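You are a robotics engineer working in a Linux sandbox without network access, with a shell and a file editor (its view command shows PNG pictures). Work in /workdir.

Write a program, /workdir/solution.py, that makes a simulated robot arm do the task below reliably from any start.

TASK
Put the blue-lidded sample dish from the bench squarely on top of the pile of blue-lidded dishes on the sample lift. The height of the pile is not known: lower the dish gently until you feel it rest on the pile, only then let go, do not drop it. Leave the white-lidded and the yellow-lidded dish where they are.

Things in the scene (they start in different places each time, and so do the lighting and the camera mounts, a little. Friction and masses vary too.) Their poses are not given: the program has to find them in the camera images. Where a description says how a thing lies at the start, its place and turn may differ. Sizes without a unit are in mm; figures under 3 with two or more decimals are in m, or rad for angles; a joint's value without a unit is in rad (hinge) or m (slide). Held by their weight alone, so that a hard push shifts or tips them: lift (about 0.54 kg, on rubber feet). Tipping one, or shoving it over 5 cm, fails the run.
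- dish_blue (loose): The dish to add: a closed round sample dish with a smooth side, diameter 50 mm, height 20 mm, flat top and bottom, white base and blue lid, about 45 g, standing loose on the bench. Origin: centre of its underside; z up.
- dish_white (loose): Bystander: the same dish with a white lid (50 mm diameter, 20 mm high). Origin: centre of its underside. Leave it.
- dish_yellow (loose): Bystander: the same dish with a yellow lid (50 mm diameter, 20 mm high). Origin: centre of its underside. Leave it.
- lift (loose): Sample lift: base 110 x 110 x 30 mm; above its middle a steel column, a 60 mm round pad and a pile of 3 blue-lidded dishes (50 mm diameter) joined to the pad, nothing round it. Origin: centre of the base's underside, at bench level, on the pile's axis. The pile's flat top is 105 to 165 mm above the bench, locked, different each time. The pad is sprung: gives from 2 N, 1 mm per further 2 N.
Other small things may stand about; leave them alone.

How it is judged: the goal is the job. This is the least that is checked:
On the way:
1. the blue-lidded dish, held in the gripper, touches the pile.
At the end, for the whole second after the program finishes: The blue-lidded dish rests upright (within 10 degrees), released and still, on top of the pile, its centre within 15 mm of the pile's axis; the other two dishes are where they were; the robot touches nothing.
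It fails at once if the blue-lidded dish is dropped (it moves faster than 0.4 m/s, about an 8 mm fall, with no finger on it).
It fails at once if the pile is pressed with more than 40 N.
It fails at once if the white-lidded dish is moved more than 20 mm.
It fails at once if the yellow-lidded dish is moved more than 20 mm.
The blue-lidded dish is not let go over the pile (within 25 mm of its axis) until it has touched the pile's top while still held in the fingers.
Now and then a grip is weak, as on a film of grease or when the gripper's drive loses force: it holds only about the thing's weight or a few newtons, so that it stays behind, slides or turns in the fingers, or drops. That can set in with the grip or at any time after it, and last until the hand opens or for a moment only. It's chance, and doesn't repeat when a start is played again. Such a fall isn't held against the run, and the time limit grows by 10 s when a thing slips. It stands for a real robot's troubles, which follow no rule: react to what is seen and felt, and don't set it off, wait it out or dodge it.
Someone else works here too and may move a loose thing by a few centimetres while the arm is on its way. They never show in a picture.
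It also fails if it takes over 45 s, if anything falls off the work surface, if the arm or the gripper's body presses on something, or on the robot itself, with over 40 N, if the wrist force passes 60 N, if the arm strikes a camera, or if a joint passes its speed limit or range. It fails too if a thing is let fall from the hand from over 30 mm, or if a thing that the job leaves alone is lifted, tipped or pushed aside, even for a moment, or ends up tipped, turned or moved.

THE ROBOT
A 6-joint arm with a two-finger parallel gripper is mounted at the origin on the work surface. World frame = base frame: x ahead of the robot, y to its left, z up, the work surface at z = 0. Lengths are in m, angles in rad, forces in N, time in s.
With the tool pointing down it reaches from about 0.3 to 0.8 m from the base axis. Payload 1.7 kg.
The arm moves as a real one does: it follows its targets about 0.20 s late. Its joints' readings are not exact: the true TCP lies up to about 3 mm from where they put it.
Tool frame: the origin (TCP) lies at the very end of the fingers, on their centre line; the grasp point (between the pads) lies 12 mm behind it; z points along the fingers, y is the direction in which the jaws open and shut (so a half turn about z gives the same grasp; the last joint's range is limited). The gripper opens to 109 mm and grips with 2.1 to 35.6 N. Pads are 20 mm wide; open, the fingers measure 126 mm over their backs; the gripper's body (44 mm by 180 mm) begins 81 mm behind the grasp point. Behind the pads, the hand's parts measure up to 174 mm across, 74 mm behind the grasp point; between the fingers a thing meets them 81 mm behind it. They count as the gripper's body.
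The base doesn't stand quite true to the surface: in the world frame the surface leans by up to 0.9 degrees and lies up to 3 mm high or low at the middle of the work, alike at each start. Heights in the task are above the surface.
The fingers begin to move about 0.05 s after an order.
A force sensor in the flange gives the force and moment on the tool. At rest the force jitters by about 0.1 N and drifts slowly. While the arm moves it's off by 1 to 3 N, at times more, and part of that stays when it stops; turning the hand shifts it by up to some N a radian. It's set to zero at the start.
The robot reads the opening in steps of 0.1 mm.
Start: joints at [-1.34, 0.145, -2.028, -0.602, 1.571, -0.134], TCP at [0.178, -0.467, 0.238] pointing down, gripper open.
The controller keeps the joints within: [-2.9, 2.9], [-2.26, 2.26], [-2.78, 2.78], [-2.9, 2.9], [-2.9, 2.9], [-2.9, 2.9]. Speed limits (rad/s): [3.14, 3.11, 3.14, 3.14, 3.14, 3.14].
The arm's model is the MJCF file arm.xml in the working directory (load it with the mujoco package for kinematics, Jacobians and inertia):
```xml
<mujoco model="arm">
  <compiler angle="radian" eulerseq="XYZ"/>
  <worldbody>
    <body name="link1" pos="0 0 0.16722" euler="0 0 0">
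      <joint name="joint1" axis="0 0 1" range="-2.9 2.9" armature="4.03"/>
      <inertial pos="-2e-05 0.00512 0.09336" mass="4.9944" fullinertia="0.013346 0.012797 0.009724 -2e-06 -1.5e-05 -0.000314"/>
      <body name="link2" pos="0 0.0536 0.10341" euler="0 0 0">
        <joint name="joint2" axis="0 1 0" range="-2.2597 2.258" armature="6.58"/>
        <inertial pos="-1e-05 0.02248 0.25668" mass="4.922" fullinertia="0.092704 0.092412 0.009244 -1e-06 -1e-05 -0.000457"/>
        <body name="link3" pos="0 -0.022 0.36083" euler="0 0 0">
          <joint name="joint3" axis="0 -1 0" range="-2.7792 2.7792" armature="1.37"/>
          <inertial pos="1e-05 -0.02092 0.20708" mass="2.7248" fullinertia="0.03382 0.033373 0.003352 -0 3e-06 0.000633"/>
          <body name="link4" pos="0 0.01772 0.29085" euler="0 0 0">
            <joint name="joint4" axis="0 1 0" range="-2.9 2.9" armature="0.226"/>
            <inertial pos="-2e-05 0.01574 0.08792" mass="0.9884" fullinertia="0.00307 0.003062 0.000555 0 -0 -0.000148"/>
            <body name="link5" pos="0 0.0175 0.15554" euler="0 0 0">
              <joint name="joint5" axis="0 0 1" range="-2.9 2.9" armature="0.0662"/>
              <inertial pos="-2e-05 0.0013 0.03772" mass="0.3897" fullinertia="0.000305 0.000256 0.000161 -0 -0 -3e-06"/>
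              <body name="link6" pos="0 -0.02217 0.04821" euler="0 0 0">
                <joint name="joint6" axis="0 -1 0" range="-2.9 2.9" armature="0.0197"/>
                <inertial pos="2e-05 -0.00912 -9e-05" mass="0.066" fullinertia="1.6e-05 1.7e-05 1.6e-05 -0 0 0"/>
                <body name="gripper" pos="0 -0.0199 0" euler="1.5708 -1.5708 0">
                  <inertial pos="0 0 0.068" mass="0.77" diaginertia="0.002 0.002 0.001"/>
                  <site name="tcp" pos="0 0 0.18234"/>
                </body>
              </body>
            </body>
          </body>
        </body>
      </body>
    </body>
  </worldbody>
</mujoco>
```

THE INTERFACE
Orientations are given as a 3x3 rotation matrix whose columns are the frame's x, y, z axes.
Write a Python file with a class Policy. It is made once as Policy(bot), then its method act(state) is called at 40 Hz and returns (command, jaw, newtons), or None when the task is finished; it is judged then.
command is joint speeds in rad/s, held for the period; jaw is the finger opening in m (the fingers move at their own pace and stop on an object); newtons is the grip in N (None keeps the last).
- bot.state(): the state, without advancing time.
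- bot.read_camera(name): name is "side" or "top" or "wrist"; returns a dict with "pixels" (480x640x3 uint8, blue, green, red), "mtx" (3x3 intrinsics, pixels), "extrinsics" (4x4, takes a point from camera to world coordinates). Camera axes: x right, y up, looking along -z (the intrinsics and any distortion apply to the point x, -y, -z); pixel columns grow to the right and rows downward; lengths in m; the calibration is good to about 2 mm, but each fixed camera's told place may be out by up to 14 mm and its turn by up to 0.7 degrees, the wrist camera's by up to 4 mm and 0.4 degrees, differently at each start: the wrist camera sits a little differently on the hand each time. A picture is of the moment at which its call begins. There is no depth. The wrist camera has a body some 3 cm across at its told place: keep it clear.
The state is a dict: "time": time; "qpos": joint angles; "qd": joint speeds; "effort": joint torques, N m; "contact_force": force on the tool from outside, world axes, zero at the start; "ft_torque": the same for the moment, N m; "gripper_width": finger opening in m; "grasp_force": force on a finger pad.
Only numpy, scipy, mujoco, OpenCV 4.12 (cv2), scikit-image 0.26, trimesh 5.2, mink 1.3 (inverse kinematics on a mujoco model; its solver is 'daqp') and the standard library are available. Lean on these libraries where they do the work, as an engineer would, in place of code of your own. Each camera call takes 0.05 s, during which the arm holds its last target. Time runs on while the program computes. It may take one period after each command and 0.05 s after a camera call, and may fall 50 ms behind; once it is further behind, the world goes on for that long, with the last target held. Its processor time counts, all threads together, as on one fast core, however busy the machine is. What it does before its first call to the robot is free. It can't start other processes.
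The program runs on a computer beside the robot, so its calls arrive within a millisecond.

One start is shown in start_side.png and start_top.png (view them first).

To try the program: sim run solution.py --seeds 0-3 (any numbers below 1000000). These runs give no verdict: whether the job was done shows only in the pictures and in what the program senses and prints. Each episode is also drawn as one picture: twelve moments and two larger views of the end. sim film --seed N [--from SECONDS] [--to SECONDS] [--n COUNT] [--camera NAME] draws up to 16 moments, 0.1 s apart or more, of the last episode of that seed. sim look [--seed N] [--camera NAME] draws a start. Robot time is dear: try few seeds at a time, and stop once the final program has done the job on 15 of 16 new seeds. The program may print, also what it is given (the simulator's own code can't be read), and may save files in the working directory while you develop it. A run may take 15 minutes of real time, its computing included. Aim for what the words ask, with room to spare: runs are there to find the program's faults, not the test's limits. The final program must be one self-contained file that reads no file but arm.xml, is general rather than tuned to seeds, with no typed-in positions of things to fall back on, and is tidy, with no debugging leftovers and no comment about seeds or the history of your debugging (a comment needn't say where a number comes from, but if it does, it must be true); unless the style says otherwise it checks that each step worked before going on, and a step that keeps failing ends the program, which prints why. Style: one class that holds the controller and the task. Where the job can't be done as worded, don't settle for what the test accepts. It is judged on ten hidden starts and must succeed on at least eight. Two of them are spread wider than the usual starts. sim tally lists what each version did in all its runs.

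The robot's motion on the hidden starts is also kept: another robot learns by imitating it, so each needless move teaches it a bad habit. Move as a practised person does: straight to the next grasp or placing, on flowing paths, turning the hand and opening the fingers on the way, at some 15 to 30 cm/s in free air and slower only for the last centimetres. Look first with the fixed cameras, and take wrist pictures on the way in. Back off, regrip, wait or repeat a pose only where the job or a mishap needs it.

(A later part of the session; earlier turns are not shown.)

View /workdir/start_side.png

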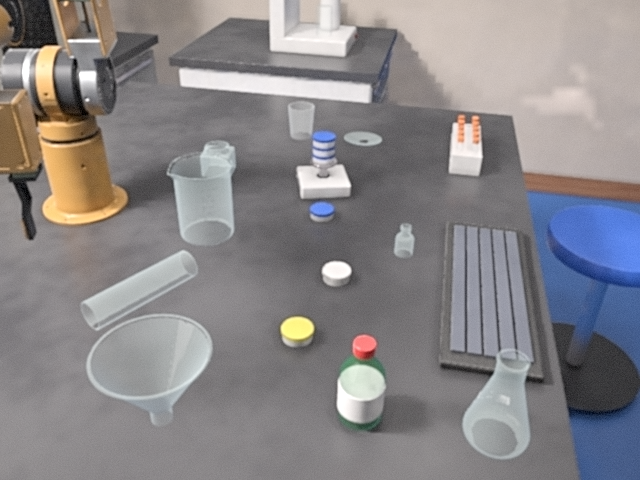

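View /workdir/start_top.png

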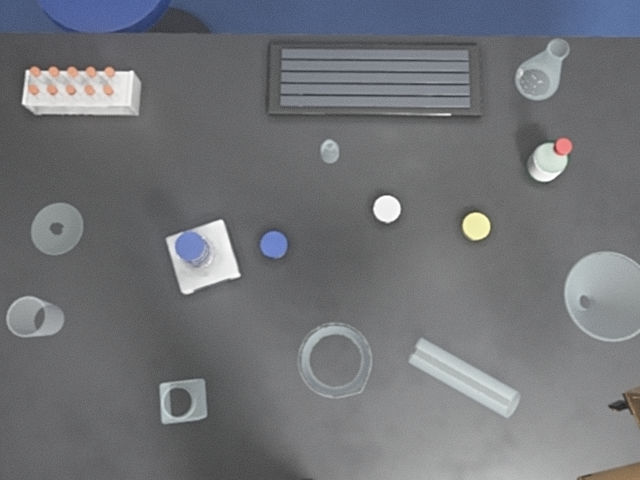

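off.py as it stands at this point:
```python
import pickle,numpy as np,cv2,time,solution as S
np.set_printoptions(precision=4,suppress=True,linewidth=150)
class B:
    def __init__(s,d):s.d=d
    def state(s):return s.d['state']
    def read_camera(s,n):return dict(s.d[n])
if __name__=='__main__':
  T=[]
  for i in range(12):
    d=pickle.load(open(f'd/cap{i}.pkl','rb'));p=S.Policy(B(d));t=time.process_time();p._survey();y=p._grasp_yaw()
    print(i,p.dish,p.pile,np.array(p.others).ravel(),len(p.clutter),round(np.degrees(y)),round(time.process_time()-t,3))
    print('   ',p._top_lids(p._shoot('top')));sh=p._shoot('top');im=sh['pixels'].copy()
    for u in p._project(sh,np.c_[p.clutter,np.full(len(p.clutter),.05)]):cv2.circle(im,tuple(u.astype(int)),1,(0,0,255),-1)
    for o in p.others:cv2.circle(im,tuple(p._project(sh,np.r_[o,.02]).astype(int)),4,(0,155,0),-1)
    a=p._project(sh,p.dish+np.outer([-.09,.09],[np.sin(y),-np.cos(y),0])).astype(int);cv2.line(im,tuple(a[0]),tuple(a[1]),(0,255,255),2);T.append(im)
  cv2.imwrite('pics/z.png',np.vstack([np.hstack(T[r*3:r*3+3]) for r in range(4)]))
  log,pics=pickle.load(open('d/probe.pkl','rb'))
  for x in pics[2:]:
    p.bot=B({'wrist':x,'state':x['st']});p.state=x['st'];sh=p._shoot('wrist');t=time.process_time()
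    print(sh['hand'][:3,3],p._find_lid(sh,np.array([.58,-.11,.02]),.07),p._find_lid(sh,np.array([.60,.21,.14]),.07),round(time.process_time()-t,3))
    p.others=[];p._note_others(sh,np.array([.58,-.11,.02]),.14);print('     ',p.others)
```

```bash
cd /workdir; cat > solution.py <<'E'
"""Put the blue-lidded dish on the pile on the sample lift.

The fixed cameras find the dish and the pile, the wrist camera follows both on
the way in, and the dish is let go only once it rests on the pile. A dish that
slips away is looked for and picked up again.

A pose of the hand is (x, y, z, yaw, pitch): yaw is the bearing of the wrist
camera's side of the hand, pitch leans the hand about the jaws' axis.
"""
from collections import deque

import cv2
import mink
import mujoco
import numpy as np
from scipy.optimize import least_squares
from scipy.spatial.transform import Rotation

PERIOD = 0.025
LOOK_GAP = 0.14              # from the end of one wrist picture to the next
STEP_TIMEOUT = 9.0
ATTEMPTS = 5

RADIUS = 0.025               # of a dish
RIM_RADIUS = 0.02475         # of a lid's outline as the cameras show it
HEIGHT = 0.020
PILE_TOP = (0.105, 0.165)
LIFT_RADIUS = 0.078          # to the corners of its base
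REACH = (0.28, 0.80)

JAW_OPEN = 0.078
GRIP = 18.0
TIP_HEIGHT = 0.005           # fingertips above the underside of the gripped dish

JOINT_SPEED = 2.4
SPEED, ACCEL = 0.30, 0.7
TURN_SPEED, TURN_ACCEL = 1.9, 5.0
MAX_YAW = 2.5                # from the direction in which the arm reaches out
MAX_PITCH = 0.7
TOUCH_SPEED = 0.017
TOUCH_GAP = 0.007            # the slow descent begins this far above the pile
TOUCH_FORCE = 2.8
BUMP_FORCE = 8.0

PALE_BLUE = 0.08             # least blueness of a lid

ANGLES = np.linspace(0, 2 * np.pi, 72, endpoint=False)
RING = np.column_stack([np.cos(ANGLES), np.sin(ANGLES), np.zeros_like(ANGLES)])
UP = np.array([0.0, 0.0, 1.0])
LEVEL = np.eye(3)
DOWNWARD = np.diag([1.0, -1.0, -1.0])


class Policy:
    """Each step of the task is a generator that yields one command per period
    and returns None if it worked, or else what went wrong."""

    def __init__(self, bot):
        cv2.setNumThreads(1)
        self.bot = bot
        self.model = mujoco.MjModel.from_xml_path("arm.xml")
        self.target = mink.Configuration(self.model)
        self.measured = mink.Configuration(self.model)
        self.tcp_task = mink.FrameTask("tcp", "site", position_cost=1.0, orientation_cost=0.3)
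        names = [self.model.joint(i).name for i in range(self.model.njnt)]
        self.limits = [mink.ConfigurationLimit(self.model),
                       mink.VelocityLimit(self.model, dict.fromkeys(names, JOINT_SPEED))]
        self.rng = np.random.default_rng(0)

        self.state = bot.state()
        self.target.update(self.state["qpos"])
        hand = self._hand()
        self.pose = np.r_[hand[:3, 3], np.arctan2(hand[1, 0], hand[0, 0]), 0.0]
        self.velocity = np.zeros(5)
        self.jaw = JAW_OPEN
        self.forces = deque(maxlen=20)
        self.last_look = -np.inf

        self.dish = None         # centre of the loose dish's lid
        self.pile = None         # centre of the pile's top
        self.pile_weight = 0.0   # of the wrist camera's estimate of the pile's height
        self.held = None         # centre of the held dish's lid, in the tool frame
        self.tilt = 0.0          # pitch of the hand at which the held dish is level
        self.held_misses = 0     # pictures in a row without the held dish
        self.others = []         # centres of the other dishes
        self.clutter = np.empty((0, 2))
        self.script = self._task()

    def act(self, state):
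        self.state = state
        self.forces.append(state["contact_force"][2])
        return next(self.script, None)

    # ------------------------------------------------------------------ task

    def _task(self):
        trouble = self._survey()
        for _ in range(0 if trouble else ATTEMPTS):
            if trouble:
                print(f"Trying again: {trouble}")
                trouble = yield from self._search()
                if trouble:
                    break
            trouble = yield from self._pick()
            if trouble:
                continue
            trouble = yield from self._place()
            if trouble and self._holding():
                break
            trouble = trouble or (yield from self._release())
            if not trouble:
                print("The dish stands on the pile.")
                return
        yield from self._halt(0.3)
        print(f"Stopped: {trouble}")

    def _pick(self):
        """Swoop down on the dish, following it with the wrist camera, and grip it."""
        self.jaw = JAW_OPEN
        yaw, pitch = self._grasp_turn()
        weight, misses = 0.0, 0
        for _ in self._periods():
            tcp = self._hand()[:3, 3]
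            if np.linalg.norm(tcp[:2] - self.dish[:2]) < 0.2 and self._look_due():
                shot = self._shoot("wrist")
                lid = self._find_dish(shot, self.dish, 0.07)
                misses = 0 if lid else misses + 1
                if lid:
                    self.dish, weight = self._fuse(shot, lid, self.dish[2], weight)
                    if self.pose[2] > self.dish[2] + 0.04:
                        self._note_others(shot, self.dish, 0.14)
                        yaw, pitch = self._grasp_turn(yaw)
            if not REACH[0] < np.linalg.norm(self.dish[:2]) < REACH[1]:
                return "the dish is out of reach"
            goal = np.r_[self.dish - (HEIGHT - TIP_HEIGHT) * UP, yaw, pitch]
            if not weight or misses > 1:
                goal[2] += 0.07
                if misses > 3 and np.linalg.norm(tcp - goal[:3]) < 0.01:
                    return "the wrist camera does not show the dish"
            elif np.linalg.norm(tcp[:2] - goal[:2]) < 0.003 and tcp[2] < goal[2] + 0.006:
                return (yield from self._grip(goal))
            if self._force_rise() > BUMP_FORCE:
                self._back_off(0.002)
                return "the hand met something on its way to the dish"
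            yield self._step(self._swoop_past_pile(goal))
        return "the hand did not get to the dish"

    def _grip(self, goal):
        """Close the fingers as the hand settles; close them anew if the grip is feeble."""
        for _ in range(3):
            self.jaw = 0.0
            touching = 0
            for _ in self._periods(1.5):
                if self._force_rise() > BUMP_FORCE / 2:
                    goal[2] = max(goal[2], self._hand()[2, 3])
                yield self._step(self._swoop(goal, goal[2]))
                width = self.state["gripper_width"]
                touching += width < 2 * RADIUS + 0.002
                if width < 2 * RADIUS - 0.006:
                    return "the fingers missed the dish"
                if touching > 1 and self.state["grasp_force"] > 0.7 * GRIP:
                    hand = self._hand()
                    self.held = hand[:3, :3].T @ (self.dish - hand[:3, 3])
                    self.tilt, self.held_misses = self.pose[4], 0
                    return None
                if touching > 10:
                    break
            self.jaw = JAW_OPEN
            yield from self._halt(0.3)
        return "the fingers do not grip firmly"

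    def _place(self):
        """Bring the held dish to rest on the pile, looking again if the pile is not where it was."""
        trouble = None
        for _ in range(3):
            if trouble:
                print(f"Looking again: {trouble}")
                yield from self._step_back()
            trouble = (yield from self._carry()) or (yield from self._lower())
            if not trouble or not self._holding():
                break
        return trouble

    def _carry(self):
        """Take the dish in one arc to just above the pile, with the wrist camera leading."""
        start = self.pose.copy()
        yaw = start[3]
        if np.linalg.norm(start[:2] - self.pile[:2]) > 0.03:
            heading = self._heading(start)
            yaw = np.clip(yaw, heading - 0.7, heading + 0.7)
        misses = 0
        for _ in self._periods():
            if self._look_due():
                shot = self._shoot("wrist")
                self._see_held(shot)
                misses = 0 if self._see_pile(shot) else misses + 1
            if not self._holding():
                return "the dish slipped out of the fingers"
            if abs(self.tilt) > MAX_PITCH + 0.1:
                return "the dish has turned too far in the fingers"
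            goal = self._place_pose(yaw)
            clear = goal[2] + (0.0 if self.pile_weight else 0.02)
            goal[2] = clear + TOUCH_GAP
            away = self.pose[:2] - goal[:2]
            distance = np.linalg.norm(away)
            if distance < 0.003 and (misses > 1 or not self.pile_weight):
                return "the wrist camera does not show the pile"
            if distance < 0.003 and abs(self.pose[2] - goal[2]) < 0.002:
                return None
            if self.velocity[2] < 0 and self._force_rise() > BUMP_FORCE:
                self._back_off(0.003)
                return "the dish met something sooner than expected"

            velocity = self._swoop(goal, clear + 0.045)
            limit = SPEED * np.clip((self.pose[2] - start[2] - 0.012) / 0.07, 0, 1)
            if self.pose[2] > clear + 0.003:
                limit = SPEED
            else:
                limit = min(limit, max(distance - 0.075, 0) / ((clear - self.pose[2]) / 0.2 + 0.05))
            velocity[:2] = self._capped(velocity[:2], limit)
            velocity[3] *= limit / SPEED
            if distance < 0.065 and self.pose[2] < clear - HEIGHT:    # under the pad: out first, then up
                velocity[:3] = np.r_[0.08 * away / distance, 10 * (start[2] + 0.004 - self.pose[2])]
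            yield self._step(velocity)
        return "the hand did not get to the pile"

    def _lower(self):
        """Lower the dish slowly until the pile pushes back, or pushes it up in a weak grip."""
        free_force = deque(maxlen=20)
        lowest = self.held[2]
        for _ in self._periods():
            if self._look_due():
                self._see_held(self._shoot("wrist"))
                lowest = max(lowest, self.held[2])
            if not self._holding():
                return "the dish slipped out of the fingers"
            goal = self._place_pose(self.pose[3])
            gap = self._hand()[2, 3] - goal[2]
            free_force.append(self.forces[-4])
            unloaded = np.median(free_force)
            if lowest - self.held[2] > 0.003 and gap < 0.004:
                self._back_off(0.0)
                return None
            if np.mean([self.forces[-1], self.forces[-2]]) - unloaded > TOUCH_FORCE and gap < 0.008:
                self._back_off(-0.001)
                yield from self._halt(0.2)
                if np.mean(list(self.forces)[-4:]) - unloaded > 0.7 * TOUCH_FORCE and self._holding():
                    return None
            if gap < -0.010:
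                break
            velocity = self._towards(goal)
            velocity[:2] = self._capped(velocity[:2], 0.02 * (gap > 0.002))
            velocity[2] = -TOUCH_SPEED
            yield self._step(velocity)
        return "the pile was not felt where it was seen"

    def _release(self):
        """Open the fingers, rise clear, and check that the dish stands squarely on the pile."""
        self.jaw = JAW_OPEN
        for _ in self._periods(1.5):
            yield self._step(np.zeros(5))
            if self.state["gripper_width"] > 2 * RADIUS + 0.01:
                break
        else:
            return "the fingers did not open"
        yield from self._go(self.pose + np.r_[0.055 * UP, 0, 0])
        top = self.pile + HEIGHT * UP
        for _ in range(3):
            lid = self._find_lid(self._shoot("wrist"), top, 0.03)
            if lid and lid["share"] > 0.5 and np.linalg.norm(lid["centre"] - top) < 0.009:
                return None
        return "the dish does not stand squarely on the pile"

    def _step_back(self):
        """Bring the pile out from behind the held dish and into the wrist camera's view."""
        yield from self._go(np.r_[self.pose[:2], max(self.pose[2], self.pile[2] + 0.055), self.pose[3:]], 0.03)
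        back = 0.07 * np.array([np.cos(self.pose[3]), np.sin(self.pose[3])])
        yield from self._go(np.r_[self.pile[:2] - back, self.pile[2] + 0.07, self.pose[3:]], 0.01)
        self._see_pile(self._shoot("wrist"))

    def _search(self):
        """Find the dish again: from where the hand is, then from higher up."""
        self.jaw, self.held = JAW_OPEN, None
        yield from self._halt(0.4)
        for height in (self.dish[2] + 0.04, self.pile[2] + 0.06, self.pile[2] + 0.18):
            if self.pose[2] < height:
                yield from self._go(np.r_[self.pose[:2], height, self.pose[3:]], 0.01)
            shot = self._shoot("wrist")
            self._see_pile_bare(shot)
            lid = (self._find_dish(shot, self.pile + HEIGHT * UP, 0.03)
                   or self._find_dish(shot, np.r_[self.pose[:2], HEIGHT], 0.2))
            if lid:
                self.dish = lid["centre"]
                return None
            for name in ("top", "side") if height > self.pile[2] else ():
                place = self._spot_on_bench(self._shoot(name))
                if place is not None:
                    self.dish = place
                    return None
        return "no camera shows the dish lying with its blue lid up"

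    def _holding(self):
        return self.state["gripper_width"] > 2 * RADIUS - 0.005 and self.held_misses < 3

    def _force_rise(self):
        """How much harder the tool is pushed up than a moment ago."""
        return self.forces[-1] - np.median(self.forces)

    # -------------------------------------------------------------- planning

    def _heading(self, point):
        """Yaw at which the wrist camera leads on the way from point to the pile."""
        facing = np.arctan2(self.pile[1], self.pile[0])
        heading = np.arctan2(self.pile[1] - point[1], self.pile[0] - point[0])
        return facing + np.clip((heading - facing + np.pi) % (2 * np.pi) - np.pi, -1.8, 1.8)

    def _grasp_turn(self, chosen=None):
        """Yaw and pitch that keep the hand clear of the dish's neighbours; a chosen yaw stays while it is good."""
        if self.dish[2] > self.pile[2]:
            return self.pose[3], 0.0
        yaws = np.arctan2(self.dish[1], self.dish[0]) + np.linspace(-MAX_YAW, MAX_YAW, 101)

        def crowding(points, box, margin):
            middle, half_x, half_y = box
            offset = np.reshape(points, (-1, 2)) - self.dish[:2]
            x = np.outer(np.cos(yaws), offset[:, 0]) + np.outer(np.sin(yaws), offset[:, 1]) - middle
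            y = np.outer(np.sin(yaws), offset[:, 0]) - np.outer(np.cos(yaws), offset[:, 1])
            outside = np.array([abs(x) - half_x, abs(y) - half_y])
            gap = np.linalg.norm(np.maximum(outside, 0), axis=0) + np.minimum(outside.max(axis=0), 0)
            return (np.maximum(margin - gap.min(axis=1, initial=np.inf), 0) / 0.01) ** 2

        fingers, body, camera = (0, 0.010, JAW_OPEN / 2 + 0.009), (0, 0.022, 0.090), (0.05, 0.045, 0.04)
        cost = (crowding(self.others, fingers, RADIUS + 0.020)
                + crowding(self.pile[:2], fingers, LIFT_RADIUS + 0.010)
                + crowding(self.pile[:2], body, RADIUS + 0.035)
                + crowding(self.pile[:2], camera, RADIUS + 0.010) * (self.pile[2] - self.dish[2] > 0.11)
                + 0.15 * crowding(self.clutter, body, 0.035)
                + 0.2 * (yaws - self._heading(self.dish)) ** 2
                + 0.1 * abs(yaws - self.pose[3]))
        yaw = yaws[np.argmin(cost)]
        if chosen is not None and np.interp(chosen, yaws, cost) < cost.min() + 0.7:
            yaw = chosen
        away = self.dish[:2] - self.pile[:2]
        lean = max(0.062 - np.linalg.norm(away), 0) / 0.09
        return yaw, lean * np.sign(away @ [np.cos(yaw), np.sin(yaw)])

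    def _place_pose(self, yaw):
        """Pose of the hand at which the held dish stands level on the pile."""
        pitch = np.clip(self.tilt, -MAX_PITCH, MAX_PITCH)
        return np.r_[self.pile + HEIGHT * UP - self._turn(yaw, pitch) @ self.held, yaw, pitch]

    # ---------------------------------------------------------------- motion

    @staticmethod
    def _turn(yaw, pitch):
        return Rotation.from_euler("ZY", [yaw, pitch]).as_matrix() @ DOWNWARD

    @staticmethod
    def _capped(vector, limit):
        return vector * min(1.0, limit / (np.linalg.norm(vector) + 1e-12))

    def _hand(self):
        self.measured.update(self.state["qpos"])
        return self.measured.get_transform_frame_to_world("tcp", "site").as_matrix()

    def _periods(self, duration=STEP_TIMEOUT):
        end = self.state["time"] + duration
        while self.state["time"] < end:
            yield

    def _towards(self, goal):
        """Velocity that brings the target pose to rest at goal."""
        def braking(error, speed, accel):
            soft = accel / 10
            return self._capped(10 * error, min(speed, np.sqrt(2 * accel * np.linalg.norm(error) + soft ** 2) - soft))

        error = goal - self.pose
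        return np.r_[braking(error[:2], SPEED, ACCEL), braking(error[2:3], 0.8 * SPEED, ACCEL),
                     braking(error[3:], TURN_SPEED, TURN_ACCEL)]

    def _swoop(self, goal, cruise, floor=-np.inf):
        """Velocity along a path that curves down from height cruise and meets goal from above."""
        miss = np.linalg.norm(goal[:2] - self.pose[:2]) + 0.05 * np.linalg.norm(goal[3:] - self.pose[3:])
        height = np.interp(miss, [0.003, 0.011, 1.0], [0.0, 0.045, 1.035])
        velocity = self._towards(np.r_[goal[:2], max(min(goal[2] + height, cruise), goal[2], floor), goal[3:]])
        velocity[2] = max(velocity[2], -0.03 - 3.0 * abs(self.pose[2] - goal[2]))
        return velocity

    def _swoop_past_pile(self, goal):
        """Swoop to goal, rising first if the hand is low or the pile is in the way."""
        way, to_pile = goal[:2] - self.pose[:2], self.pile[:2] - self.pose[:2]
        length = np.linalg.norm(way) + 1e-9
        passing = np.linalg.norm(to_pile - way / length * np.clip(to_pile @ way / length, 0, length))
        floor = -np.inf
        if length > 0.015 or abs(goal[3] - self.pose[3]) > 0.2:
            floor = self.pile[2] + 0.035 if passing < 0.075 else goal[2] + 0.04
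        velocity = self._swoop(goal, max(self.pose[2], 0.13, goal[2] + 0.04), floor)
        velocity[[0, 1, 3, 4]] *= np.clip(1 - (floor - self.pose[2]) / 0.02, 0, 1)
        return velocity

    def _go(self, goal, within=0.005):
        for _ in self._periods():
            if np.linalg.norm(self._hand()[:3, 3] - goal[:3]) < within:
                return
            yield self._step(self._towards(goal))

    def _halt(self, duration):
        for _ in self._periods(duration):
            yield self._step(np.zeros(5))

    def _back_off(self, rise):
        """End a descent where the arm is now, not at the target that it lags behind."""
        self.velocity[:] = 0
        self.pose[2] = self._hand()[2, 3] + rise

    def _step(self, velocity):
        """Advance the target pose by one period and return the command for it."""
        change = velocity - self.velocity
        self.velocity += np.r_[self._capped(change[:3], 1.6 * ACCEL * PERIOD),
                               self._capped(change[3:], 1.3 * TURN_ACCEL * PERIOD)]
        self.pose += self.velocity * PERIOD
        turn = mink.SO3.from_matrix(self._turn(*self.pose[3:]))
        self.tcp_task.set_target(mink.SE3.from_rotation_and_translation(turn, self.pose[:3]))
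        speeds = mink.solve_ik(self.target, [self.tcp_task], PERIOD, "daqp", damping=1e-5, limits=self.limits)
        self.target.integrate_inplace(speeds, PERIOD)
        return speeds, self.jaw, GRIP

    # ------------------------------------------------------- camera geometry

    def _shoot(self, name):
        self.state = self.bot.state()
        shot = self.bot.read_camera(name)
        shot["eye"] = shot["extrinsics"][:3, 3]
        shot["matrix"] = shot["mtx"] @ DOWNWARD @ shot["extrinsics"][:3, :3].T
        shot["hand"] = self._hand()
        shot["visible"] = np.ones(shot["pixels"].shape[:2], np.uint8)
        self.state = self.bot.state()
        self.last_look = self.state["time"]
        return shot

    def _look_due(self):
        return self.state["time"] - self.last_look > LOOK_GAP

    @staticmethod
    def _project(shot, points):
        pixels = (points - shot["eye"]) @ shot["matrix"].T
        return (pixels[..., :2] / np.maximum(pixels[..., 2:], 1e-3)).astype(np.float32)

    @staticmethod
    def _at_height(shot, point, z):
        """Where the line of sight through point meets height z."""
        ray = point - shot["eye"]
        return shot["eye"] + ray * (z - shot["eye"][2]) / ray[2]

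    @staticmethod
    def _plan_view(shot, image, centre, reach, cell, axes=LEVEL):
        """The image redrawn on a plane through centre, and the place of its first cell."""
        corner = centre - reach * (axes[:, 0] + axes[:, 1])
        warp = shot["matrix"] @ np.column_stack([cell * axes[:, :2], corner - shot["eye"]])
        size = int(2 * reach / cell) + 1
        return cv2.warpPerspective(image, warp, (size, size), flags=cv2.INTER_LINEAR | cv2.WARP_INVERSE_MAP), corner

    def _masked(self, shot, top, radius, length, axes=LEVEL):
        """The shot with the outline of a cylinder marked as not visible."""
        rim = top + radius * RING @ axes.T
        pixels = np.clip(self._project(shot, np.vstack([rim, rim - length * axes[:, 2]])), -1e4, 1e4)
        visible = cv2.fillConvexPoly(shot["visible"].copy(), cv2.convexHull(pixels.astype(np.int32)), 0)
        return {**shot, "visible": visible}

    # ------------------------------------------------ vision: fixed cameras

    def _survey(self):
        """Find the pile, the dish and what stands about."""
        for _ in range(3):
            top = self._shoot("top")
            lids = [self._find_lid(top, self._at_height(top, top["eye"] + ray, 0.07), 0.015)
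                    for ray in self._blue_patches(top)]
            lids = sorted((lid for lid in lids if lid and lid["share"] > 0.35), key=lambda lid: -lid["share"])
            if len(lids) >= 2:
                break
        else:
            return "the top camera does not show both the blue-lidded dish and the pile"
        side = self._shoot("side")
        rays = self._blue_patches(side)
        dish, pile = sorted((self._triangulate(top, lid["centre"], side, rays) for lid in lids[:2]),
                            key=lambda point: point[2])
        self.dish = self._at_height(top, dish, HEIGHT)
        self.pile = self._at_height(top, pile, np.clip(pile[2], *PILE_TOP))
        self._note_others(top, self.dish, 0.3)
        self._note_clutter(top)
        return None

    @staticmethod
    def _triangulate(top, lid, side, rays):
        """Correct the range of a lid in the top picture by the side camera's ray that meets it best, if one does."""
        best, least = lid, np.inf
        for ray in rays:
            pair = np.column_stack([lid - top["eye"], -ray])
            depths = np.linalg.lstsq(pair, side["eye"] - top["eye"], rcond=None)[0]
            miss = np.linalg.norm(pair @ depths + top["eye"] - side["eye"])
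            point = top["eye"] + depths[0] * pair[:, 0]
            shift = abs(point[2] - lid[2])
            if miss < 0.045 and shift < 0.08 and miss + shift < least:
                best, least = point, miss + shift
        return best

    def _blue_patches(self, shot):
        """Lines of sight to the solid blue patches of about a lid's size."""
        blueness = self._blueness(cv2.blur(shot["pixels"], (3, 3))) * shot["visible"]
        found = []
        for level in (3 * PALE_BLUE, 1.8 * PALE_BLUE, PALE_BLUE):
            mask = cv2.morphologyEx((blueness > level).astype(np.uint8), cv2.MORPH_OPEN, np.ones((7, 7), np.uint8))
            for outline in cv2.findContours(mask, cv2.RETR_EXTERNAL, cv2.CHAIN_APPROX_SIMPLE)[0]:
                column, row, width, height = cv2.boundingRect(outline)
                centre = np.array([column + (width - 1) / 2, row + (height - 1) / 2, 1.0])
                if 16 < width < 55 and height < 60 and all(np.linalg.norm(centre - c) > 16 for c in found):
                    found.append(centre)
        return [np.linalg.solve(shot["matrix"], centre) for centre in found]

    def _spot_on_bench(self, shot):
        """Where a fixed camera shows a blue lid within reach, other than the pile."""
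        shot = self._masked(shot, self.pile + HEIGHT * UP, 2 * RADIUS, 5 * HEIGHT)
        places = (self._at_height(shot, shot["eye"] + ray, HEIGHT) for ray in self._blue_patches(shot))
        return next((place for place in places if REACH[0] < np.linalg.norm(place[:2]) < REACH[1]), None)

    def _note_others(self, shot, centre, reach):
        """Update the places of the white-lidded and yellow-lidded dishes around centre."""
        cell = 0.002
        view, corner = self._plan_view(shot, shot["pixels"], np.r_[centre[:2], HEIGHT], reach, cell)
        circles = cv2.HoughCircles(cv2.GaussianBlur(view[..., 2], (3, 3), 0), cv2.HOUGH_GRADIENT_ALT, 1, 15,
                                   param1=150, param2=0.75, minRadius=10, maxRadius=15)
        for column, row, _ in [] if circles is None else circles[0]:
            place = corner[:2] + cell * np.array([column, row])
            colour = view[int(row), int(column)]
            if colour[2] > 150 and self._blueness(colour) < PALE_BLUE:
                self.others = [other for other in self.others if np.linalg.norm(other - place) > 0.045] + [place]

    def _note_clutter(self, top):
        """Take sharp outlines, other than those of dishes and lift, for things of unknown height."""
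        cell = 0.002
        view, corner = self._plan_view(top, top["pixels"], self.dish + 0.03 * UP, 0.25, cell)
        rows, columns = np.nonzero(cv2.Canny(cv2.GaussianBlur(view[..., 1], (0, 0), 1.0), 25, 55))
        points = corner[:2] + cell * np.column_stack([columns, rows])
        known = [(self.pile[:2], LIFT_RADIUS)] + [(place, RADIUS) for place in (self.dish[:2], *self.others)]
        for place, radius in known:
            points = points[np.linalg.norm(points - place, axis=1) > radius + 0.035]
        self.clutter = points[::4]

    # ------------------------------------------------- vision: wrist camera

    def _find_dish(self, shot, guess, reach):
        """The loose dish's lid, on top of the pile or well below it, as guess is."""
        if guess[2] > self.pile[2]:
            lid = self._find_lid(shot, guess, reach)
            heights = self.pile[2] + 0.5 * HEIGHT, self.pile[2] + 1.5 * HEIGHT
        else:
            lid = self._find_lid(self._masked(shot, self.pile, 1.2 * RADIUS, 2.5 * HEIGHT), guess, reach)
            heights = 0.0, 0.07
        return lid if lid and lid["share"] > 0.4 and heights[0] < lid["centre"][2] < heights[1] else None

    def _held_axes(self, shot, tilt):
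        return shot["hand"][:3, :3] @ self._turn(0.0, tilt).T

    def _see_held(self, shot):
        """Update where the dish sits in the fingers and how far it has turned in them."""
        turn, tcp = shot["hand"][:3, :3], shot["hand"][:3, 3]
        self.held_misses += 1
        for tilt in self.tilt + np.array([0.0, -0.3, 0.3]):
            lid = self._find_lid(shot, tcp + turn @ self.held, 0.015, self._held_axes(shot, tilt))
            if lid and lid["share"] > 0.4:
                centre, tilt, share = self._fit_turned(shot, lid, tilt)
                held = turn.T @ (centre - tcp)
                if share > 0.55 and held[2] < 0.006:
                    self.held, self.held_misses = held, 0
                    if abs(tilt - self.tilt) > 0.07:
                        self.tilt = tilt
                    else:
                        self.held = turn.T @ (lid["centre"] - tcp)
                    return

    def _fit_turned(self, shot, lid, tilt):
        """Centre and tilt of the held lid that fit its rim best, and the share of the rim that agrees."""
        rays = lid["rim"] - shot["eye"]

        def errors(guess):
            normal, centre = self._held_axes(shot, guess[3])[:, 2], guess[:3] - shot["eye"]
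            return np.linalg.norm(rays * (centre @ normal / (rays @ normal))[:, None] - centre, axis=1) - RIM_RADIUS

        fit = least_squares(errors, np.r_[lid["centre"], tilt], loss="cauchy", f_scale=0.0003,
                            x_scale=[0.001, 0.001, 0.001, 0.05], max_nfev=12)
        return fit.x[:3], fit.x[3], np.sum(abs(fit.fun) < 0.0006) / len(RING)

    def _see_pile(self, shot):
        """Follow the pile past the held dish; False if it should show and does not."""
        turn, tcp = shot["hand"][:3, :3], shot["hand"][:3, 3]
        held = tcp + turn @ self.held
        distance, gap = np.linalg.norm(held[:2] - self.pile[:2]), held[2] - HEIGHT - self.pile[2]
        if distance > 0.2 or gap < -0.05 or (distance < 0.03 and gap < 0.022):
            return True
        shot = self._masked(shot, held, 1.04 * RADIUS, HEIGHT, self._held_axes(shot, self.tilt))
        lid = self._find_lid(shot, self.pile, 0.07)
        if not lid or abs(lid["centre"][2] - self.pile[2]) > (0.015 if self.pile_weight else 0.05):
            return distance > 0.03
        if lid["share"] > 0.55 or np.linalg.norm(self._at_height(shot, lid["centre"], self.pile[2]) - self.pile) > 0.006:
            self.pile, self.pile_weight = self._fuse(shot, lid, self.pile[2], self.pile_weight)
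        return True

    def _see_pile_bare(self, shot):
        """Update the pile's place if its own top shows."""
        lid = self._find_lid(shot, self.pile, 0.05) if shot["eye"][2] > self.pile[2] + 0.08 else None
        if lid and lid["share"] > 0.6 and abs(lid["centre"][2] - self.pile[2]) < (0.008 if self.pile_weight else 0.04):
            self.pile, self.pile_weight = self._fuse(shot, lid, self.pile[2], self.pile_weight)

    def _fuse(self, shot, lid, height, weight):
        """Average a lid's height over pictures, trusting near and whole ones most; its place is the latest."""
        if lid["share"] > 0.55:
            trust = lid["share"] ** 4 / np.linalg.norm(lid["centre"] - shot["eye"]) ** 4
            weight += trust
            height += (lid["centre"][2] - height) * trust / weight
        return self._at_height(shot, lid["centre"], height), weight

    # --------------------------------------------------------- vision: lids

    @staticmethod
    def _blueness(pixels):
        """About 0 on grey things, 0.4 on a blue lid, and less where glare pales the lid."""
        blue, green, red = (pixels[..., i].astype(np.float32) for i in range(3))
        return np.minimum(blue - red, 1.6 * (blue - green)) / (blue + 20)

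    def _find_lid(self, shot, guess, reach, axes=LEVEL):
        """Find a blue lid within reach of guess: its centre, rim points and the share of its rim that shows."""
        cell = 0.0015
        span = reach + 1.2 * RADIUS
        view, corner = self._plan_view(shot, shot["pixels"], guess, span, cell, axes)
        seen = self._plan_view(shot, shot["visible"], guess, span, cell, axes)[0]
        blue = np.clip(self._blueness(view) / PALE_BLUE - 0.7, 0, 2) * seen
        blue = cv2.morphologyEx(blue, cv2.MORPH_OPEN, np.ones((3, 3), np.uint8))
        if not blue.any():
            return None
        half = int(1.2 * RADIUS / cell)
        radii = np.hypot(*np.mgrid[-half:half + 1, -half:half + 1]) * cell
        disc = np.select([radii < RADIUS, radii < 1.2 * RADIUS], [1.0, -0.3]).astype(np.float32)
        column, row = cv2.minMaxLoc(cv2.matchTemplate((blue - 0.4 * seen).astype(np.float32), disc, cv2.TM_CCORR))[3]
        centre = corner + axes[:, :2] @ (cell * np.array([column + half, row + half]))

        pixel = np.linalg.norm(centre - shot["eye"]) / shot["mtx"][0, 0]
        points = self._rim(shot, centre, axes, pixel)
        circle = self._fit_circle(points, max(0.7 * pixel, 0.0005))
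        if circle is None:
            return None
        offset, radius, count = circle
        sight = centre + axes[:, :2] @ offset - shot["eye"]
        return {"centre": shot["eye"] + sight * RIM_RADIUS / radius, "share": count / len(RING),
                "rim": centre + points @ axes[:, :2].T}

    def _rim(self, shot, centre, axes, pixel):
        """Where the lid's even colour ends along spokes from centre, in the plane of the first two axes."""
        radii = np.arange(0.6 * RADIUS - 3 * pixel, 1.4 * RADIUS + 3 * pixel, pixel / 2)
        where = self._project(shot, centre + (RING @ axes.T)[:, None] * radii[:, None])
        colour = cv2.remap(shot["pixels"], where, None, cv2.INTER_LINEAR).astype(np.float32)
        colour = cv2.GaussianBlur(colour, (5, 1), 0)
        seen = cv2.remap(shot["visible"], where, None, cv2.INTER_NEAREST) > 0
        slope = np.linalg.norm(np.gradient(colour, axis=1), axis=2)
        inside = (self._blueness(colour) > PALE_BLUE) & seen & (slope < 7)
        before, here, after = slope[:, 5:-5], slope[:, 6:-4], slope[:, 7:-3]
        edge = (here > 9) & (here >= before) & (here > after) & inside[:, :-10] & seen[:, 10:]
        rows = np.flatnonzero(edge.any(axis=1))
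        at = rows, edge[rows].argmax(axis=1)
        shift = 0.5 * (before[at] - after[at]) / (before[at] - 2 * here[at] + after[at])
        return RING[rows, :2] * (radii[at[1] + 6] + shift * pixel / 2)[:, None]

    def _fit_circle(self, points, tolerance):
        """Centre and radius of the lid-sized circle that most points lie on, and their number."""
        if len(points) < 12:
            return None
        terms, squares = np.column_stack([2 * points, np.ones(len(points))]), np.sum(points ** 2, axis=1)
        picks = self.rng.integers(len(points), size=(80, 3))
        fits = (np.linalg.pinv(terms[picks]) @ squares[picks][..., None])[..., 0]
        radii = np.sqrt(abs(fits[:, 2] + np.sum(fits[:, :2] ** 2, axis=1)))
        errors = np.linalg.norm(points - fits[:, None, :2], axis=2) - radii[:, None]
        agree = (abs(errors) < tolerance) & (abs(radii / RADIUS - 1) < 0.25)[:, None]
        good = agree[agree.sum(axis=1).argmax()]
        if good.sum() < 12:
            return None
        fit = np.linalg.lstsq(terms[good], squares[good], rcond=None)[0]
        return fit[:2], np.sqrt(fit[2] + fit[:2] @ fit[:2]), good.sum()
E
cat > replay.py <<'E'
from off import *
import sys
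for tag in sys.argv[1:]:
    L,I=pickle.load(open(f'd/r{tag}.pkl','rb'));p=S.Policy(B({'state':L[0]['st']}));print(tag)
    ft=p._fit_turned;fl=p._find_lid;R=[];F=[]
    p._fit_turned=lambda *a:(R.append(ft(*a)),R[-1])[1]
    p._find_lid=lambda *a:(F.append(fl(*a)),F[-1])[1]
    for a,l in zip(L,L[1:]):
        if l['n']>a['n'] and ('carry' in l['ph'] or 'lower' in l['ph']):
            x=I[l['n']-1][2];x['visible']=np.ones((480,640),np.uint8)
            if p.held is None:p.held=l['held'];p.pile=a['pile']
            t=time.process_time();p._see_held(x);F.clear();ok=p._see_pile(x)
            f=F[-1] if F else None
            print('%.2f'%l['st']['time'],(x['hand'][:3,3]*1e3).round(),(p.held*1e3).round(1),p.held_misses,'tilt %.1f sh %.2f'%(np.degrees(R[-1][1]),R[-1][2]),ok,(p.pile*1e3).round(1),f and ((f['centre']*1e3).round(1),round(float(f['share']),2)),'%.3f'%(time.process_time()-t))
E
python replay.py 33912 60063 44636 65618
```

```text
33912
3.88 [ 570. -117.    9.] [  1.1   0.5 -15.3] 0 tilt -1.0 sh 0.78 True [600.4 214.9 140.9] None 0.018
4.08 [ 571. -117.    9.] [  1.    0.4 -15.1] 0 tilt -2.0 sh 0.76 True [600.4 214.9 140.9] None 0.010
4.28 [ 572. -117.   22.] [  0.9   0.8 -14.7] 0 tilt -1.9 sh 0.71 True [600.4 214.9 140.9] None 0.009
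4.47 [ 574. -108.   56.] [  0.7   0.7 -14.3] 0 tilt -1.7 sh 0.75 True [600.4 214.9 140.9] None 0.008
4.67 [576. -77.  91.] [  0.6   0.7 -14.1] 0 tilt -1.6 sh 0.72 True [600.4 214.9 140.9] None 0.008
4.88 [578. -34. 125.] [  0.8   0.6 -14.3] 0 tilt -1.0 sh 0.69 True [600.4 214.9 140.9] None 0.009
5.08 [583.  11. 160.] [  0.6   0.7 -14. ] 0 tilt -1.4 sh 0.78 True [600.4 214.9 140.9] None 0.008
5.28 [587.  56. 187.] [  0.5   0.7 -13.9] 0 tilt -1.3 sh 0.72 True [585.5 211.4 140.9] (array([585.5, 214.4, 132.5]), 0.31) 0.013
5.47 [590. 101. 203.] [  0.6   0.7 -14. ] 0 tilt -1.5 sh 0.78 True [585.1 213.  133.6] (array([585.1, 213. , 133.6]), 0.93) 0.017
5.67 [594. 143. 214.] [  0.8   0.6 -14.3] 0 tilt -1.3 sh 0.71 True [585.  211.9 133.3] (array([585. , 211.9, 132.5]), 0.75) 0.015
5.88 [591. 177. 204.] [  0.6   0.8 -14.1] 0 tilt -1.3 sh 0.78 True [585.6 211.1 133.4] (array([585.6, 211.1, 133.5]), 0.79) 0.014
6.08 [589. 198. 194.] [  0.5   0.7 -13.7] 0 tilt -1.1 sh 0.81 True [586.  211.5 133.3] (array([586. , 211.2, 132.5]), 0.56) 0.013
6.28 [587. 206. 181.] [  0.4   0.8 -13.6] 0 tilt -0.6 sh 0.75 True [586.  211.5 133.3] (array([586.3, 210.7, 131.7]), 0.4) 0.015
6.47 [586. 210. 166.] [  0.4   0.7 -13.6] 0 tilt -0.5 sh 0.69 True [586.  211.5 133.3] (array([587.3, 211. , 135.7]), 0.36) 0.013
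6.67 [586. 211. 156.] [  0.4   0.8 -13.6] 0 tilt -0.9 sh 0.75 True [586.  211.5 133.3] None 0.008
6.88 [586. 211. 151.] [  0.2   0.9 -13.5] 0 tilt -0.9 sh 0.74 True [586.  211.5 133.3] None 0.012
7.08 [586. 211. 148.] [  0.4   0.8 -13.6] 0 tilt -0.9 sh 0.75 True [586.  211.5 133.3] None 0.011
7.28 [586. 211. 146.] [  0.2   0.9 -13.6] 0 tilt -0.8 sh 0.69 True [586.  211.5 133.3] None 0.013
7.47 [586. 211. 143.] [  0.4   0.8 -13.6] 0 tilt -0.6 sh 0.74 True [586.  211.5 133.3] None 0.011
7.67 [587. 211. 142.] [  0.4   0.7 -13.8] 0 tilt -1.3 sh 0.65 True [586.  211.5 133.3] None 0.009
60063
3.38 [ 509. -336.   12.] [  1.3  -3.3 -14.7] 0 tilt -1.5 sh 0.92 True [530.3 283.9 105. ] None 0.010
3.58 [ 509. -337.   12.] [  1.2  -3.3 -14.6] 0 tilt -1.4 sh 0.92 True [530.3 283.9 105. ] None 0.012
3.77 [ 510. -337.   25.] [  1.1  -3.2 -14.4] 0 tilt -1.7 sh 0.86 True [530.3 283.9 105. ] None 0.014
3.98 [ 512. -329.   59.] [  1.1  -3.3 -14.4] 0 tilt -2.7 sh 0.82 True [530.3 283.9 105. ] None 0.014
4.17 [ 513. -298.   95.] [  1.   -3.4 -14.3] 0 tilt -1.9 sh 0.82 True [530.3 283.9 105. ] None 0.014
4.38 [ 516. -255.  130.] [  0.9  -3.3 -14.2] 0 tilt -2.2 sh 0.81 True [530.3 283.9 105. ] None 0.013
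4.58 [ 518. -210.  156.] [  0.7  -3.3 -13.9] 0 tilt -1.5 sh 0.69 True [530.3 283.9 105. ] None 0.009
4.78 [ 519. -164.  171.] [  0.9  -3.4 -14.1] 0 tilt -2.4 sh 0.74 True [530.3 283.9 105. ] None 0.010
4.97 [ 521. -119.  178.] [  1.1  -3.6 -14.5] 0 tilt -1.2 sh 0.78 True [530.3 283.9 105. ] None 0.012
5.17 [523. -74. 180.] [  0.8  -3.4 -13.5] 0 tilt -1.5 sh 0.69 True [530.3 283.9 105. ] None 0.016
5.38 [525. -29. 181.] [  0.9  -3.3 -14. ] 0 tilt -2.3 sh 0.76 True [530.3 283.9 105. ] None 0.012
5.58 [525.  17. 180.] [  0.9  -3.4 -14. ] 0 tilt -2.1 sh 0.67 True [530.3 283.9 105. ] None 0.009
5.78 [526.  62. 182.] [  0.8  -3.4 -13.4] 0 tilt -1.9 sh 0.68 True [530.3 283.9 105. ] None 0.010
5.97 [528. 107. 182.] [  0.9  -3.3 -13.8] 0 tilt -2.0 sh 0.76 True [529.5 269.2 105. ] (array([529.1, 263.3, 122.3]), 0.32) 0.013
6.17 [530. 152. 182.] [  0.9  -3.3 -13.9] 0 tilt -1.3 sh 0.81 True [529.6 264.  114.6] (array([529.6, 264. , 114.6]), 0.92) 0.013
6.38 [531. 196. 182.] [  0.8  -3.3 -13.9] 0 tilt -2.0 sh 0.62 True [530.4 263.2 115.8] (array([530.3, 263.3, 117.7]), 0.79) 0.013
6.58 [532. 229. 175.] [  0.7  -3.2 -13.7] 0 tilt -1.7 sh 0.64 True [530.4 262.5 115.6] (array([530.4, 262.3, 114.7]), 0.71) 0.013
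6.78 [533. 248. 169.] [  0.7  -3.2 -13.6] 0 tilt -2.1 sh 0.64 True [530.4 262.5 115.6] (array([530.7, 262.1, 112.1]), 0.51) 0.014
6.97 [533. 257. 159.] [  0.6  -3.2 -13.7] 0 tilt -1.6 sh 0.67 True [530.4 262.5 115.6] (array([531. , 262.5, 118.9]), 0.35) 0.015
7.17 [535. 261. 149.] [  0.8  -3.2 -13.9] 0 tilt -2.1 sh 0.61 False [530.4 262.5 115.6] (array([534. , 269.8, 139.3]), 0.22) 0.016
7.38 [534. 262. 138.] [  0.6  -3.1 -13.6] 0 tilt -1.6 sh 0.56 True [530.4 262.5 115.6] None 0.009
7.58 [534. 262. 133.] [  0.6  -3.1 -13.6] 1 tilt -1.4 sh 0.53 True [530.4 262.5 115.6] None 0.016
7.78 [534. 262. 130.] [  0.5  -3.1 -13.5] 0 tilt -0.9 sh 0.60 True [530.4 262.5 115.6] None 0.010
7.97 [534. 262. 128.] [  0.5  -3.2 -13.5] 0 tilt -1.4 sh 0.56 True [530.4 262.5 115.6] None 0.010
8.18 [534. 262. 125.] [  0.4  -3.2 -13.4] 0 tilt -1.6 sh 0.56 True [530.4 262.5 115.6] None 0.009
8.38 [534. 262. 123.] [  0.4  -3.2 -13.4] 1 tilt -11.8 sh 0.49 True [530.4 262.5 115.6] None 0.028
44636
3.77 [ 581. -203.    9.] [ -0.    0.3 -13.5] 0 tilt -1.1 sh 0.82 True [512.  225.1 143.7] None 0.011
3.98 [ 581. -203.    9.] [  0.9   0.2 -14.7] 0 tilt -1.2 sh 0.82 True [512.  225.1 143.7] None 0.008
4.17 [ 582. -204.   22.] [  0.8   0.2 -14.5] 0 tilt -1.2 sh 0.86 True [512.  225.1 143.7] None 0.008
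4.38 [ 581. -196.   56.] [  0.4   0.3 -11.1] 0 tilt -1.5 sh 0.78 True [512.  225.1 143.7] None 0.009
4.58 [ 577. -165.   92.] [ -0.1   0.4 -10.5] 0 tilt -1.9 sh 0.81 True [512.  225.1 143.7] None 0.009
4.78 [ 571. -122.  128.] [  0.4   0.3 -11. ] 0 tilt -2.1 sh 0.81 True [512.  225.1 143.7] None 0.008
4.97 [564. -78. 164.] [ -0.3   0.5 -10. ] 0 tilt -2.0 sh 0.76 True [512.  225.1 143.7] None 0.010
5.17 [557. -33. 193.] [  0.3   0.4 -10.7] 0 tilt -1.7 sh 0.82 True [512.  225.1 143.7] None 0.009
5.38 [550.  12. 211.] [  0.4   0.3 -10.9] 0 tilt -1.9 sh 0.79 True [512.  225.1 143.7] None 0.011
5.58 [542.  56. 219.] [ -0.2   0.5 -10.1] 0 tilt -1.6 sh 0.82 True [494.4 215.5 143.7] (array([490.9, 225.4, 114.5]), 0.31) 0.014
5.78 [533. 101. 221.] [ -0.3   0.5 -10. ] 0 tilt -1.4 sh 0.81 True [493.8 218.1 139.9] (array([493.8, 218.1, 139.9]), 0.75) 0.015
5.97 [525. 144. 223.] [  0.1   0.5 -10.3] 0 tilt -0.6 sh 0.76 True [494.4 217.  140.6] (array([494.4, 217.1, 141.3]), 0.76) 0.019
6.17 [515. 180. 215.] [-0.5  0.6 -9.7] 0 tilt -1.6 sh 0.79 True [494.6 216.2 140.9] (array([494.6, 216.3, 141.3]), 0.85) 0.015
6.38 [504. 200. 202.] [ -0.2   0.5 -10.2] 0 tilt -1.3 sh 0.81 True [495.  216.  141.1] (array([494.9, 216.5, 143.1]), 0.57) 0.014
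6.58 [498. 211. 195.] [ -0.3   0.6 -10. ] 0 tilt -1.2 sh 0.79 True [495.  216.  141.1] (array([495.5, 215.4, 138.2]), 0.35) 0.013
6.78 [496. 215. 180.] [ -0.3   0.5 -10.1] 0 tilt -1.1 sh 0.81 False [495.  216.  141.1] (array([493.5, 219.9, 160. ]), 0.25) 0.013
6.97 [495. 216. 169.] [ -0.1   0.5 -10.4] 0 tilt -1.3 sh 0.82 True [495.  216.  141.1] None 0.010
7.17 [495. 216. 163.] [ -0.1   0.5 -10.3] 0 tilt -1.2 sh 0.81 True [495.  216.  141.1] None 0.009
7.38 [495. 216. 160.] [ -0.2   0.5 -10.2] 0 tilt -1.5 sh 0.81 True [495.  216.  141.1] None 0.013
7.58 [495. 216. 157.] [  0.1   0.4 -10.7] 0 tilt -1.4 sh 0.83 True [495.  216.  141.1] None 0.014
7.78 [495. 216. 155.] [ -0.2   0.5 -10.2] 0 tilt -1.6 sh 0.79 True [495.  216.  141.1] None 0.011
7.97 [495. 216. 152.] [  0.2   0.4 -10.8] 0 tilt -1.5 sh 0.81 True [495.  216.  141.1] None 0.010
65618
4.25 [464.  96.   5.] [  1.1  -0.2 -14.9] 0 tilt -2.4 sh 0.61 True [479.4 227.7 127. ] None 0.012
4.45 [464.  96.   5.] [  1.2  -0.1 -15. ] 0 tilt -2.5 sh 0.62 True [479.4 227.7 127. ] None 0.009
4.65 [465.  96.  18.] [  1.   -0.1 -14.2] 0 tilt -1.9 sh 0.57 True [479.4 227.7 127. ] None 0.013
4.85 [465. 103.  50.] [  1.   -0.2 -14.6] 0 tilt -1.5 sh 0.68 True [479.4 227.7 127. ] None 0.012
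5.05 [467. 116.  86.] [  1.   -0.2 -14.7] 0 tilt -1.6 sh 0.74 True [464.9 224.2 127. ] (array([475.4, 234.3, 107. ]), 0.19) 0.018
5.25 [469. 131. 122.] [  1.6  -0.1 -15.6] 0 tilt -1.8 sh 0.68 True [473.6 231.6 139.5] (array([473.6, 231.6, 139.5]), 0.96) 0.017
5.45 [471. 148. 155.] [  1.1  -0.1 -15. ] 0 tilt -1.7 sh 0.67 True [473.3 230.8 139.1] (array([473.6, 231. , 138.3]), 0.99) 0.012
5.65 [473. 176. 177.] [  1.   -0.1 -14.8] 0 tilt -1.5 sh 0.72 True [473.3 230.1 139. ] (array([473.4, 230.1, 138.7]), 0.9) 0.012
5.85 [474. 202. 187.] [  1.3  -0.1 -15.3] 0 tilt -1.3 sh 0.74 True [473.3 229.3 139. ] (array([472.9, 229.4, 140.4]), 0.61) 0.012
6.05 [474. 218. 190.] [  1.2  -0.1 -15.1] 0 tilt -1.3 sh 0.81 True [473.3 229.3 139. ] (array([473. , 229.1, 141.1]), 0.53) 0.012
6.25 [475. 226. 179.] [  1.3  -0.1 -15.3] 0 tilt -1.3 sh 0.76 True [473.3 229.3 139. ] (array([472.2, 229.1, 145. ]), 0.44) 0.013
6.45 [475. 227. 167.] [  1.2  -0.1 -15. ] 0 tilt -1.6 sh 0.78 True [473.3 229.3 139. ] (array([471.6, 229.8, 148. ]), 0.32) 0.018
6.65 [475. 228. 159.] [  1.1  -0.2 -14.8] 0 tilt -1.7 sh 0.72 True [473.3 229.3 139. ] None 0.012
6.85 [475. 228. 155.] [  1.2  -0.2 -14.9] 0 tilt -1.5 sh 0.75 True [473.3 229.3 139. ] None 0.012
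7.05 [475. 228. 152.] [  1.2  -0.3 -14.9] 0 tilt -1.5 sh 0.72 True [473.3 229.3 139. ] None 0.012
7.25 [475. 228. 150.] [  1.1  -0.2 -14.9] 0 tilt -1.5 sh 0.72 True [473.3 229.3 139. ] None 0.012
7.45 [475. 228. 148.] [  1.2  -0.2 -14.9] 0 tilt -1.5 sh 0.69 True [473.3 229.3 139. ] None 0.012
```

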